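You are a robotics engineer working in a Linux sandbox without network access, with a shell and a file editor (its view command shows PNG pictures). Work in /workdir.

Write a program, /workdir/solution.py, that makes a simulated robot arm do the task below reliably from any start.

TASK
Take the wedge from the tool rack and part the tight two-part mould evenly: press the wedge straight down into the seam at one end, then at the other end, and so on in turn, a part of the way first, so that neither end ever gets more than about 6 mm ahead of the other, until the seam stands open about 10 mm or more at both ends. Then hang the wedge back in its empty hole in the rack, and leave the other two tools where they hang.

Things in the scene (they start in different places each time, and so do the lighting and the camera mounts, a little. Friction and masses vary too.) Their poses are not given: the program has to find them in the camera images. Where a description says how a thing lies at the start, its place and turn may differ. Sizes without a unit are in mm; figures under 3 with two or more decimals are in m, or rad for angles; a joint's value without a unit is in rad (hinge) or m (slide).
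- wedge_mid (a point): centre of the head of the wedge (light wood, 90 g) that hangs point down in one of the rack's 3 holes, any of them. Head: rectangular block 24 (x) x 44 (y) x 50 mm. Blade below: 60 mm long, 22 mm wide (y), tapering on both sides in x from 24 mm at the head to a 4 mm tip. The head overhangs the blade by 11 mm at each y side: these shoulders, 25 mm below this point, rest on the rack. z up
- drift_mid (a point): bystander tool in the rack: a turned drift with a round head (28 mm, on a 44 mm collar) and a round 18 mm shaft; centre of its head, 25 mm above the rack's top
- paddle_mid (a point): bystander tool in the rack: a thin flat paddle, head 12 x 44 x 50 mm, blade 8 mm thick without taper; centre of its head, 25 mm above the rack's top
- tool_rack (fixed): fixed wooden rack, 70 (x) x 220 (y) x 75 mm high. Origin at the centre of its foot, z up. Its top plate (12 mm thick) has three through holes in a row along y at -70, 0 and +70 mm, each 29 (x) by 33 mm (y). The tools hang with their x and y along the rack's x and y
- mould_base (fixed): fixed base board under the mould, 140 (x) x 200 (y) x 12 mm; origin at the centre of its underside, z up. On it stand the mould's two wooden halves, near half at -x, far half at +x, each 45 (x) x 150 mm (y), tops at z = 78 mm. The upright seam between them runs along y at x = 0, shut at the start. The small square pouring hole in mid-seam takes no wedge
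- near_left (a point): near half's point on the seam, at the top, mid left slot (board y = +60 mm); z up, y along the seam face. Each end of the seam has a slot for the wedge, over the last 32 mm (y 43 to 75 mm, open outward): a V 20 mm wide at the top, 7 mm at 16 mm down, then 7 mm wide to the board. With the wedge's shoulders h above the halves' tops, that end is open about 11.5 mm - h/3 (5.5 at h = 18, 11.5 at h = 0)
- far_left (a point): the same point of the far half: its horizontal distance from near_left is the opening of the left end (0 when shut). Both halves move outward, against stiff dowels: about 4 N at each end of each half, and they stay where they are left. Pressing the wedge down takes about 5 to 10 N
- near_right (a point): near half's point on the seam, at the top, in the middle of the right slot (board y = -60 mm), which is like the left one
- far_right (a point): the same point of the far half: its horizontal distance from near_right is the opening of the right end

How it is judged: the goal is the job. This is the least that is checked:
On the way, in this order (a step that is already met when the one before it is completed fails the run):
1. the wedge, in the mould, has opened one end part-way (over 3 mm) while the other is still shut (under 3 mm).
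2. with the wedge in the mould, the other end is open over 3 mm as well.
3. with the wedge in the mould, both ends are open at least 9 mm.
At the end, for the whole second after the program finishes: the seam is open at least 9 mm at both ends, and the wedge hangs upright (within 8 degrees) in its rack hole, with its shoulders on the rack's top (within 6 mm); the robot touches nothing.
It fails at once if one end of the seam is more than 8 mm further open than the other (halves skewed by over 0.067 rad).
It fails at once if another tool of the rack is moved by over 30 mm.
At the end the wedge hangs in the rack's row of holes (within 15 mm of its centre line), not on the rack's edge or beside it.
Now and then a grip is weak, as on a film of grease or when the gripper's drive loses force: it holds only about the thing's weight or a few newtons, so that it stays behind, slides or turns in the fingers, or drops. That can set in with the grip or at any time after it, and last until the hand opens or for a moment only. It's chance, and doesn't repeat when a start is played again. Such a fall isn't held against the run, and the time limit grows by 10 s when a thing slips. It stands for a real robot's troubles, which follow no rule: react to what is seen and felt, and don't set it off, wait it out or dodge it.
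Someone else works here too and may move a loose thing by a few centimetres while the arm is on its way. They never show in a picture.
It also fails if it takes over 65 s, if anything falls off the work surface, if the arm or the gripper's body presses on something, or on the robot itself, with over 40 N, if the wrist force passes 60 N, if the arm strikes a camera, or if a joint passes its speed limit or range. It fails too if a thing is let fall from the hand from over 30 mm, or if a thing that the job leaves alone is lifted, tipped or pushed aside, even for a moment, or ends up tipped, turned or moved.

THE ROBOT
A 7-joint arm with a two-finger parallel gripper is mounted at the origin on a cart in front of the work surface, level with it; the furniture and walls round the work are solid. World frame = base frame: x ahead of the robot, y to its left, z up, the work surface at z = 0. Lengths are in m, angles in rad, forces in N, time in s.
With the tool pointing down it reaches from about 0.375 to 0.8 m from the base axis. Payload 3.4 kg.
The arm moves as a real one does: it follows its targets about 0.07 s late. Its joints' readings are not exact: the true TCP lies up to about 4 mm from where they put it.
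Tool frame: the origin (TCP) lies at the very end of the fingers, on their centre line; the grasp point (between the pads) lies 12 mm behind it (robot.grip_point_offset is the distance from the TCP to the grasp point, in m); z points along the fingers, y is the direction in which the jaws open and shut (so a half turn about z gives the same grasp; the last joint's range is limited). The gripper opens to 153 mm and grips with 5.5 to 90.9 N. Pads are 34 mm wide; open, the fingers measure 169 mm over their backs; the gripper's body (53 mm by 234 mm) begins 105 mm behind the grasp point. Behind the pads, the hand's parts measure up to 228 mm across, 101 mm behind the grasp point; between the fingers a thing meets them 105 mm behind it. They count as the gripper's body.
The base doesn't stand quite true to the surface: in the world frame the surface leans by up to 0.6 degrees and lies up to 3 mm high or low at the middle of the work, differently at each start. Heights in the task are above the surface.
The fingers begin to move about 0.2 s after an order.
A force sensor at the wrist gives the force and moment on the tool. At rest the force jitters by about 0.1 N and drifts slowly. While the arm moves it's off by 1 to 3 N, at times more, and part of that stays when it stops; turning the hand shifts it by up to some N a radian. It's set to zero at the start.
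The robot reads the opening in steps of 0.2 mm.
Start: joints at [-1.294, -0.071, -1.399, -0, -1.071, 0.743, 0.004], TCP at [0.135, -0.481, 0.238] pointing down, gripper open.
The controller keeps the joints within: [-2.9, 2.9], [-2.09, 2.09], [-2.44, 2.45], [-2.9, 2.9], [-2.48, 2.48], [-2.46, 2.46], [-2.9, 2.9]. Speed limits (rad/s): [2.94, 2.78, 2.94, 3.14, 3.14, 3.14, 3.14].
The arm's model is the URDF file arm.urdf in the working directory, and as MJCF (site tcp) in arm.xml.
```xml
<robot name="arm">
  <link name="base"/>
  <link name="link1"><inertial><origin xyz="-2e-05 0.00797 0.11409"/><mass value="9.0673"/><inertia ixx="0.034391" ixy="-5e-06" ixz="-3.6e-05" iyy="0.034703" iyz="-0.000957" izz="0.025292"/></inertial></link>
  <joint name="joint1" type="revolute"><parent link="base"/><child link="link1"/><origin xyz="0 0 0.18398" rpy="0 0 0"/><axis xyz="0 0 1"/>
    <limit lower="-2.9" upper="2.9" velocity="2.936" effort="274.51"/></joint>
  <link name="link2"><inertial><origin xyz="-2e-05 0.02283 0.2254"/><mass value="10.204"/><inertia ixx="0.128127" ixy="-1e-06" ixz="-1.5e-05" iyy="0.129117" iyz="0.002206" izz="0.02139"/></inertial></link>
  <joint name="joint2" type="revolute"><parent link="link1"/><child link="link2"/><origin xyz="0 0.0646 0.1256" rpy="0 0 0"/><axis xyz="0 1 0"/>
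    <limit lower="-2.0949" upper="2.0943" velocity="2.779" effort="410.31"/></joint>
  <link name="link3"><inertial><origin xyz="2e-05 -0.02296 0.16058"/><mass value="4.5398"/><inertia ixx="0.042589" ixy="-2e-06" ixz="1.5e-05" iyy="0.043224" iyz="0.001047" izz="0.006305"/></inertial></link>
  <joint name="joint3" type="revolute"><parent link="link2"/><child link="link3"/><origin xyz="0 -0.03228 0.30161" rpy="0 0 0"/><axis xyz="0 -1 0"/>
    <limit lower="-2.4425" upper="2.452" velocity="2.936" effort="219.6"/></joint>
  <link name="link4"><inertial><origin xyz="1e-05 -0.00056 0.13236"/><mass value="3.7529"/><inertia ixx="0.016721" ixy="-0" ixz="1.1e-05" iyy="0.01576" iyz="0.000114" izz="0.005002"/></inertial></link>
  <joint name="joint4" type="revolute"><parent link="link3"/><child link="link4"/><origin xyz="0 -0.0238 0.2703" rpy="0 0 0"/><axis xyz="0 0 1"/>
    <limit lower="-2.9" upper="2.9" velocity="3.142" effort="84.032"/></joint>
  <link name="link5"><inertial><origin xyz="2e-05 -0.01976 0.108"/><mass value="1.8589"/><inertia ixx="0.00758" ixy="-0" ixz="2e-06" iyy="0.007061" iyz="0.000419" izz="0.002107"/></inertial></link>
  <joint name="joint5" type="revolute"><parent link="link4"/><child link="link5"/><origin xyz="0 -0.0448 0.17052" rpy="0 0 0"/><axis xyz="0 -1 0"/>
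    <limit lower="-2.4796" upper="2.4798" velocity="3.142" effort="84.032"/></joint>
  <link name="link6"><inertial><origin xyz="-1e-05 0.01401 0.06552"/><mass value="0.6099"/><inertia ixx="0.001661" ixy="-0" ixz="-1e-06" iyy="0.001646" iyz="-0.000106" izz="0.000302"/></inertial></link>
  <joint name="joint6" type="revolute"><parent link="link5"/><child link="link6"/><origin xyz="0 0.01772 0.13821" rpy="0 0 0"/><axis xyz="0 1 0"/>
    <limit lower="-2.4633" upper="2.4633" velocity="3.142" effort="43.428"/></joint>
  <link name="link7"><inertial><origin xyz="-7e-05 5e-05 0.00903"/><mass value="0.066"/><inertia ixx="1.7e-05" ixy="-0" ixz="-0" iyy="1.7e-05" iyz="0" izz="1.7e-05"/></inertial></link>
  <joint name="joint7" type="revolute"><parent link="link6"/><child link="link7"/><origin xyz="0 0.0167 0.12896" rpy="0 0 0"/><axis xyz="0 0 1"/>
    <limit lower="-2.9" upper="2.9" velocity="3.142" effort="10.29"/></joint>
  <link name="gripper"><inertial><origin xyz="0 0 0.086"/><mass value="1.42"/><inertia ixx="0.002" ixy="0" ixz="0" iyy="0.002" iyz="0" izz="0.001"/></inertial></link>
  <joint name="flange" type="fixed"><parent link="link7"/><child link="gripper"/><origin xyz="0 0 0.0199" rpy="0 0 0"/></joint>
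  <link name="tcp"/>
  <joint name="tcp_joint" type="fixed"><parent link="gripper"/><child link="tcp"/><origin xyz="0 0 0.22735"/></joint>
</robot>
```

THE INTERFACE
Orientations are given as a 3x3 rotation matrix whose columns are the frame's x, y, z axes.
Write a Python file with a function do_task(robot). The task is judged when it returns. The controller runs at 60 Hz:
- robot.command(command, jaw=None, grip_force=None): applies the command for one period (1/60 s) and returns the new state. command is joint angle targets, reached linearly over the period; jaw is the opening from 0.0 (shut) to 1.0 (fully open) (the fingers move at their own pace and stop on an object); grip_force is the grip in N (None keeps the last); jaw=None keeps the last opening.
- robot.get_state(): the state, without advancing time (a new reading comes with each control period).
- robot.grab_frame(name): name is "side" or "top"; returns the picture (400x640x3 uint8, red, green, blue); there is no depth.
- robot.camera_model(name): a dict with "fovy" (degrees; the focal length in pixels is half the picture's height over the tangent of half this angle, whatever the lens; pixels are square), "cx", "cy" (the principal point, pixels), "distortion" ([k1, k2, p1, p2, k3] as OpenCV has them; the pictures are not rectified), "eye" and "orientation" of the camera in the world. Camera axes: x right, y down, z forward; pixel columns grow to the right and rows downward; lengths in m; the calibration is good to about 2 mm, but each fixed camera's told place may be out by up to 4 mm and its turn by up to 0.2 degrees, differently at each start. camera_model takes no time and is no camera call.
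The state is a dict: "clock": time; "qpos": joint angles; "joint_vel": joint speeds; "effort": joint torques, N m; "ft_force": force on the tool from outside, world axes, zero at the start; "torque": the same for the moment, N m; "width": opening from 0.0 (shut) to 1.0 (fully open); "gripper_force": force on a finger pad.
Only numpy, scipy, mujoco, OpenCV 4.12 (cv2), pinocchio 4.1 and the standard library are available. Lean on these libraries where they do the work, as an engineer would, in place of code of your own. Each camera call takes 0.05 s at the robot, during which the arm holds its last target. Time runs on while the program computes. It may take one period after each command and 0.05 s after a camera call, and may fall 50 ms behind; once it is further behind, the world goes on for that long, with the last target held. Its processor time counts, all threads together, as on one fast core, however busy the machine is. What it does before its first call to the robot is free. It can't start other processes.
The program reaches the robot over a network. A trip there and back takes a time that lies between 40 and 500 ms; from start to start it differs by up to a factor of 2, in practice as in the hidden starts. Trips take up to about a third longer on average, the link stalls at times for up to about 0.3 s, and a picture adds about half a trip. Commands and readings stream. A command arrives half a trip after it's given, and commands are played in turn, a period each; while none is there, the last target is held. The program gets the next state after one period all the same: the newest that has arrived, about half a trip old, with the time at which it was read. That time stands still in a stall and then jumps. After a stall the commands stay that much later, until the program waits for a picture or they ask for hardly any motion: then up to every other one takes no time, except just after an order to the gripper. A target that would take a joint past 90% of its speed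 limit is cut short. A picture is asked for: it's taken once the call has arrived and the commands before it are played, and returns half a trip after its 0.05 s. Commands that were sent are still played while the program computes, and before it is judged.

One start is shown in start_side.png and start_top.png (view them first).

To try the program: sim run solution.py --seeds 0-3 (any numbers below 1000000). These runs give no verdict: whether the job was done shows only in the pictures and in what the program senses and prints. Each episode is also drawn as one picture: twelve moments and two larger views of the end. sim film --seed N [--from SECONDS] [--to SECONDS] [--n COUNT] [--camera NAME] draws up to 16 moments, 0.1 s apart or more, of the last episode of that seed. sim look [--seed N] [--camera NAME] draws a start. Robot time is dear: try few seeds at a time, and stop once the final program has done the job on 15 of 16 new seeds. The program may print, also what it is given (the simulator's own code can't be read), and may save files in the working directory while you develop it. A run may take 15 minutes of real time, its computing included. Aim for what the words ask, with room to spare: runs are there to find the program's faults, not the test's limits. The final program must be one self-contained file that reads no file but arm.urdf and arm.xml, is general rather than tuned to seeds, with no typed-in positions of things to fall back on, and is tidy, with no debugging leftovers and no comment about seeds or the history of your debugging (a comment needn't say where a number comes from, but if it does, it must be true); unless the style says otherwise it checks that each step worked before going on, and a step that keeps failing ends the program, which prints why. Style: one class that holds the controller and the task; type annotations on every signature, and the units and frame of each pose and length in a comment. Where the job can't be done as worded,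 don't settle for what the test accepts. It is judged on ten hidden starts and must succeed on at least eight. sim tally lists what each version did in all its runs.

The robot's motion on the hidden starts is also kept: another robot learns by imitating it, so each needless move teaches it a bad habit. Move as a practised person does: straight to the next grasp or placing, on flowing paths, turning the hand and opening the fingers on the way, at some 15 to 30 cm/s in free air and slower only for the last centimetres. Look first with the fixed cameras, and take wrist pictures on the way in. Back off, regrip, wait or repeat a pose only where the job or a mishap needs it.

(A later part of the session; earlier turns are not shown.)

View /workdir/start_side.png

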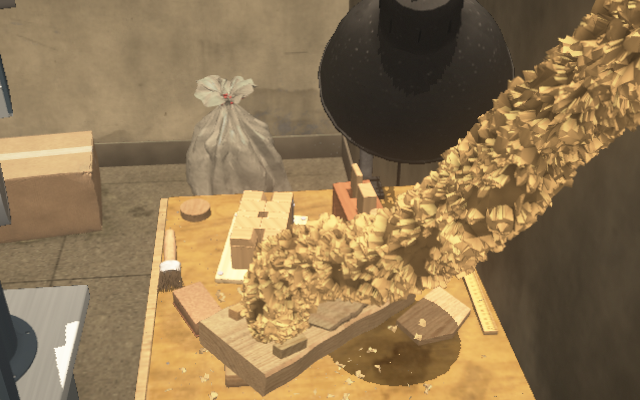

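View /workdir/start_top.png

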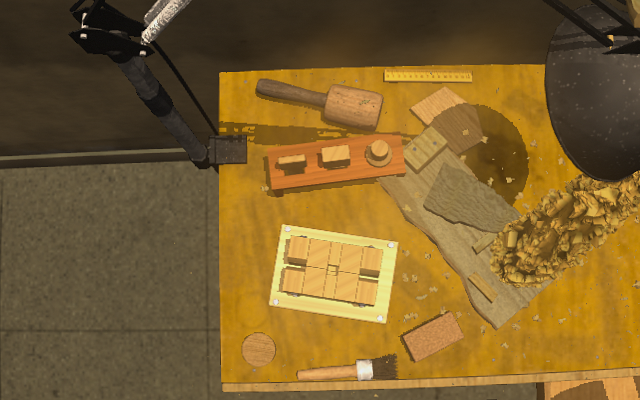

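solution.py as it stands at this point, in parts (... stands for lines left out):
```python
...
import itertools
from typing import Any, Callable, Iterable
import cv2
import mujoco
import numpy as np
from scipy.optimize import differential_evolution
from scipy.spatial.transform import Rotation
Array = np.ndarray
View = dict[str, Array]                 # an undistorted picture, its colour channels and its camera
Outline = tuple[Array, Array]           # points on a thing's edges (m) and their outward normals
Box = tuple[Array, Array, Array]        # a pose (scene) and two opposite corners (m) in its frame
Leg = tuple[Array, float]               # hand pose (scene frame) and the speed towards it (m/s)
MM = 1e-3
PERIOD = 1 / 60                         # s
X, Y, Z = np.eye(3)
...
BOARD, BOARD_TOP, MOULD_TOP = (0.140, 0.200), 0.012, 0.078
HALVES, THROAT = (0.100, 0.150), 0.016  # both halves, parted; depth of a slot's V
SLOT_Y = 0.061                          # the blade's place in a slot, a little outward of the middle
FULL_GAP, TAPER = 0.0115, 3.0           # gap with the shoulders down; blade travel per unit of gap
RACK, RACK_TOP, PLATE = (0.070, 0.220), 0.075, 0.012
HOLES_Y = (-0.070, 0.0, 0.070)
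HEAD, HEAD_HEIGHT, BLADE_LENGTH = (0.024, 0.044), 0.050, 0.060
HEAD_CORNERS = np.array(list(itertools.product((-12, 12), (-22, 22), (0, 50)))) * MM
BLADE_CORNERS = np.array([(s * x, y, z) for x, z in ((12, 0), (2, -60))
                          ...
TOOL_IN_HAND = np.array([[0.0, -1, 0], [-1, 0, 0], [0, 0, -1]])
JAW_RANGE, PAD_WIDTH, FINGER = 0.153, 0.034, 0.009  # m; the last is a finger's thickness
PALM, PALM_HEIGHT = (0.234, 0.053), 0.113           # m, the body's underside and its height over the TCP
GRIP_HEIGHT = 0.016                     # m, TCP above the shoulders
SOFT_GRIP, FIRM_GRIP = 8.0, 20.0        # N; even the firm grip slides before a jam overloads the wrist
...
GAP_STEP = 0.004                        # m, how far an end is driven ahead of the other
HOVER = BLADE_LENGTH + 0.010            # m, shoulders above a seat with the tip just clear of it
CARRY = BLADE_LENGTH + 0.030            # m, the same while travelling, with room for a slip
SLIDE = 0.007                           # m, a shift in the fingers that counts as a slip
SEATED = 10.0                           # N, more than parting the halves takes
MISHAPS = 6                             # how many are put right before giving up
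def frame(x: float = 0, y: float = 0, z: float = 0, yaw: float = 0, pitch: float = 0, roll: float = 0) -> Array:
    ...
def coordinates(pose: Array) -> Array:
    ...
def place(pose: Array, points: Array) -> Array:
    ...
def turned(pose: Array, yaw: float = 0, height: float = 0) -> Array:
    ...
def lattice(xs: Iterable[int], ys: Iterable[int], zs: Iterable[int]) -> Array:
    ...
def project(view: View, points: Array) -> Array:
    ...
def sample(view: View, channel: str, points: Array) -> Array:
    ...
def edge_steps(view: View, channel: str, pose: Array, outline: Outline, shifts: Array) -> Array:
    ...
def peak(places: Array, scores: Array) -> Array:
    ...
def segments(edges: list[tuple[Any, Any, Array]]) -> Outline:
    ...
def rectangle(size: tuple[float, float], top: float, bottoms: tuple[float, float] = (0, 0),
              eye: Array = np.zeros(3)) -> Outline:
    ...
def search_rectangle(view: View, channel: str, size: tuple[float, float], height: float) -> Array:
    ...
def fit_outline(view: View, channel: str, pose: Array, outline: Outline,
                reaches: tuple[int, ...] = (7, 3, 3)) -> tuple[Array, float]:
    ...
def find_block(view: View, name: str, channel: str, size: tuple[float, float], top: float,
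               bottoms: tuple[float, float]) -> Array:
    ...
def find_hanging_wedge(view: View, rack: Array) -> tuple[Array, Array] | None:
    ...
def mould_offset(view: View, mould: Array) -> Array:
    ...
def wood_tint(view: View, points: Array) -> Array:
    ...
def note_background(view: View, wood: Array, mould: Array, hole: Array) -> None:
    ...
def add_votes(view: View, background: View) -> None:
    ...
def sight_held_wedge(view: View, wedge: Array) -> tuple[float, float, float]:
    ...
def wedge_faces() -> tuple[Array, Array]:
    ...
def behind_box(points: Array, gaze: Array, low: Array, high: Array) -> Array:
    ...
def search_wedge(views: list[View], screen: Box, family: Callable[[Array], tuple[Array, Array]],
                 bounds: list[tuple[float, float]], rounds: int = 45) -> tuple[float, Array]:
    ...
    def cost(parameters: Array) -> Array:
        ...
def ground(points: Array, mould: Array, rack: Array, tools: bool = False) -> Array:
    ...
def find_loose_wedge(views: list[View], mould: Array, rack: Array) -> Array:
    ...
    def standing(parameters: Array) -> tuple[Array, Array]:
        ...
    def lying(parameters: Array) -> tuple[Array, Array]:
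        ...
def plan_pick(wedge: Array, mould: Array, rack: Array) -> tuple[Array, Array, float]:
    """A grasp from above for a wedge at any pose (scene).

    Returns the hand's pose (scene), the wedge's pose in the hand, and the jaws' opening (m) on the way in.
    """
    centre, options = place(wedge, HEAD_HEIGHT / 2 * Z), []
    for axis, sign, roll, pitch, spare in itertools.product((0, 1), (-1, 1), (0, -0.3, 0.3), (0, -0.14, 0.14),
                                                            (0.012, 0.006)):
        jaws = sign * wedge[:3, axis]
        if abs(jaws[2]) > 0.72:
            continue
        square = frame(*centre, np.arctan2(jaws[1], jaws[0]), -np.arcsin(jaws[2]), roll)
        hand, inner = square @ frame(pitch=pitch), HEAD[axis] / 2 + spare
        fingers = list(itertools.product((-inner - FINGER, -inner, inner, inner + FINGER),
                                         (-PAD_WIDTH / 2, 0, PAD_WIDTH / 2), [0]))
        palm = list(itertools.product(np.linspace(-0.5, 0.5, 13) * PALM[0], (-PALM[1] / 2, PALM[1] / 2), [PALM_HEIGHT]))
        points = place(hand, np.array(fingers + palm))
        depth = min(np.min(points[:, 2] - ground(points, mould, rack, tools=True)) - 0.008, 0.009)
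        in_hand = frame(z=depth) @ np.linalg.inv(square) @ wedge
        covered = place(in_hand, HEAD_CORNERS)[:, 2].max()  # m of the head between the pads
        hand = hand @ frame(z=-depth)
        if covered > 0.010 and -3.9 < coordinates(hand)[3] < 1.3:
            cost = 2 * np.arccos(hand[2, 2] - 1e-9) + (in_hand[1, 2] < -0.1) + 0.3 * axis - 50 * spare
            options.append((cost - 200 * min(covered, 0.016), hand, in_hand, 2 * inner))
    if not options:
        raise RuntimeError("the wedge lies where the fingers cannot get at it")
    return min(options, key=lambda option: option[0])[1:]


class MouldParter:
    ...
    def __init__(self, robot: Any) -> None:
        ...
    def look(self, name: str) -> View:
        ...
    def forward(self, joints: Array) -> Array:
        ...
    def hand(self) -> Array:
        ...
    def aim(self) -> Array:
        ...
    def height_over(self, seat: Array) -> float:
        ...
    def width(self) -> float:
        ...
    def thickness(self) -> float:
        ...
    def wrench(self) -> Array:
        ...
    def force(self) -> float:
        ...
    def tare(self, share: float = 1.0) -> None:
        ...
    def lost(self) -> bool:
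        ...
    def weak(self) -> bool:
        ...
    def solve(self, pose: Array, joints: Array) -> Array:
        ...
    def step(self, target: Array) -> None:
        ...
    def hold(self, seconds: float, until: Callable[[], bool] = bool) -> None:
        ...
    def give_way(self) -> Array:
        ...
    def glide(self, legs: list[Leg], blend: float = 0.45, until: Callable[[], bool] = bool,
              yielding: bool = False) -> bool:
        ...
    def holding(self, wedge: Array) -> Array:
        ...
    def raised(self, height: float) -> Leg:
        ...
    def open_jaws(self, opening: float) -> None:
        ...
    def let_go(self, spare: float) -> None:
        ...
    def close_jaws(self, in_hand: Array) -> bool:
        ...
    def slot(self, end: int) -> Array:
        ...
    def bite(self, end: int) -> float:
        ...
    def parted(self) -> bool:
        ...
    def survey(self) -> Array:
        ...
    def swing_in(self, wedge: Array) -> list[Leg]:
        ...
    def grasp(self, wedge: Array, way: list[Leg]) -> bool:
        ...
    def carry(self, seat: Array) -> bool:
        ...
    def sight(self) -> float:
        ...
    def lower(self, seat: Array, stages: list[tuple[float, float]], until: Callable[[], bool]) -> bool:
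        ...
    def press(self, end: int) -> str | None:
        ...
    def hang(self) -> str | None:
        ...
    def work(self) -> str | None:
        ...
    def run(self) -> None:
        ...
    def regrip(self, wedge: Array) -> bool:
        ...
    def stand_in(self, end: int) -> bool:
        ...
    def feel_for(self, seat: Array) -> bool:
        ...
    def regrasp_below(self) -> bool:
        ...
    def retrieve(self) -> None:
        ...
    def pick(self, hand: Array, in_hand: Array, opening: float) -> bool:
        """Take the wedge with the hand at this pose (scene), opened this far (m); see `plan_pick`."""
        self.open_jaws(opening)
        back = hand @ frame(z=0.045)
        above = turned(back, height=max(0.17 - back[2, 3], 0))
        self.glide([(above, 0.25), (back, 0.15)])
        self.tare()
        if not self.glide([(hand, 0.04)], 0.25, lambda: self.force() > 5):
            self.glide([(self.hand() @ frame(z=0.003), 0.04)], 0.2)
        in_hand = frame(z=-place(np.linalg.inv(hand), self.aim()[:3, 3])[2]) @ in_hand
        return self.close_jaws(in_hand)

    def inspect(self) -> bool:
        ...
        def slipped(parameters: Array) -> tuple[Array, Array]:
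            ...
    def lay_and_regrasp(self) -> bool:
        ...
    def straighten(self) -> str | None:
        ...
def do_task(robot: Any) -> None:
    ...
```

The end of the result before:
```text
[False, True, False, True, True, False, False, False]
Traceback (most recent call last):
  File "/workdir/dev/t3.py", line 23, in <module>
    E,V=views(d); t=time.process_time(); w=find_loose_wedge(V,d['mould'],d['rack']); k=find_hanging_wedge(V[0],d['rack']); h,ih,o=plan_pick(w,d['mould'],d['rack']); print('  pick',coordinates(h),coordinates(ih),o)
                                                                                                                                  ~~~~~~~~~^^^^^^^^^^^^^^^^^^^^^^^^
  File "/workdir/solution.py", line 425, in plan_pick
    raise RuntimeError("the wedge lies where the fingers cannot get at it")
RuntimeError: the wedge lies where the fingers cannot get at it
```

```bash
cd /workdir; python - <<'E'
s=open('solution.py').read()
def rep(a,b):
    global s
    assert s.count(a)==1,(a,s.count(a)); s=s.replace(a,b)
rep("tools=True)) - 0.008, 0.009)","tools=True)) - 0.003, 0.005)")
rep("covered > 0.010","covered > 0.006")
rep("200 * min(covered, 0.016)","150 * min(covered, 0.016)")
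rep('''        if not self.glide([(hand, 0.04)], 0.25, lambda: self.force() > 5):
            self.glide([(self.hand() @ frame(z=0.003), 0.04)], 0.2)
''','''        down = [(hand @ frame(z=0.008), 0.05), (hand @ frame(z=-0.005), 0.015)]
        if not self.glide(down, 0.25, lambda: self.force() > 4.5):
            self.glide([(self.hand() @ frame(z=0.002), 0.04)], 0.2)
''')
open('solution.py','w').write(s)
E
cd dev; OMP_NUM_THREADS=1 python t3.py
```

View /workdir/dev/z.png

```text
[False, True, False, True, True, False, False, False]
  pick [ 0.52  0.19  0.02 -3.04  0.    0.  ] [ 0.   -0.03 -0.    1.57  1.57  0.  ] 0.068
[0.7  0.57] [0.75 0.69] None [ 94.06  -1.55  12.   -77.26  90.01   0.  ] 2.137229141
  pick [ 0.45  0.39  0.09 -0.12 -0.01 -0.  ] [ 0.   -0.02 -0.01  0.    0.   -0.73] 0.048
[0.73 0.57] [0.79 0.72] None [ -0.13  74.98  79.16   0.    -0.42 -41.66] 2.196840903
  pick [ 0.48  0.13  0.11 -2.96 -0.03  0.  ] [-0.   -0.   -0.02 -3.14  0.    0.19] 0.048
[0.73 0.59] [0.77 0.63] None [  1.14 -62.44  95.35  -0.     1.96  10.8 ] 2.215722992000001
  pick [ 0.45  0.38  0.1   0.05  0.02 -0.  ] [ 0.   -0.01 -0.02  0.    0.   -0.23] 0.048
[0.69 0.51] [0.74 0.69] None [  0.49  69.28  84.41  -0.     1.27 -13.21] 2.2372317609999994
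  pick [ 0.59  0.13  0.08 -2.72  0.01  0.  ] [ 0.   -0.01 -0.02 -3.14  0.    0.59] 0.036000000000000004
[0.76 0.58] [0.79 0.63] None [125.5  -75.57  55.73  17.78   7.71  33.84] 2.3179655819999994
<sys>:0: UserWarning: Gimbal lock detected. Setting third angle to zero since it is not possible to uniquely determine all angles.
```

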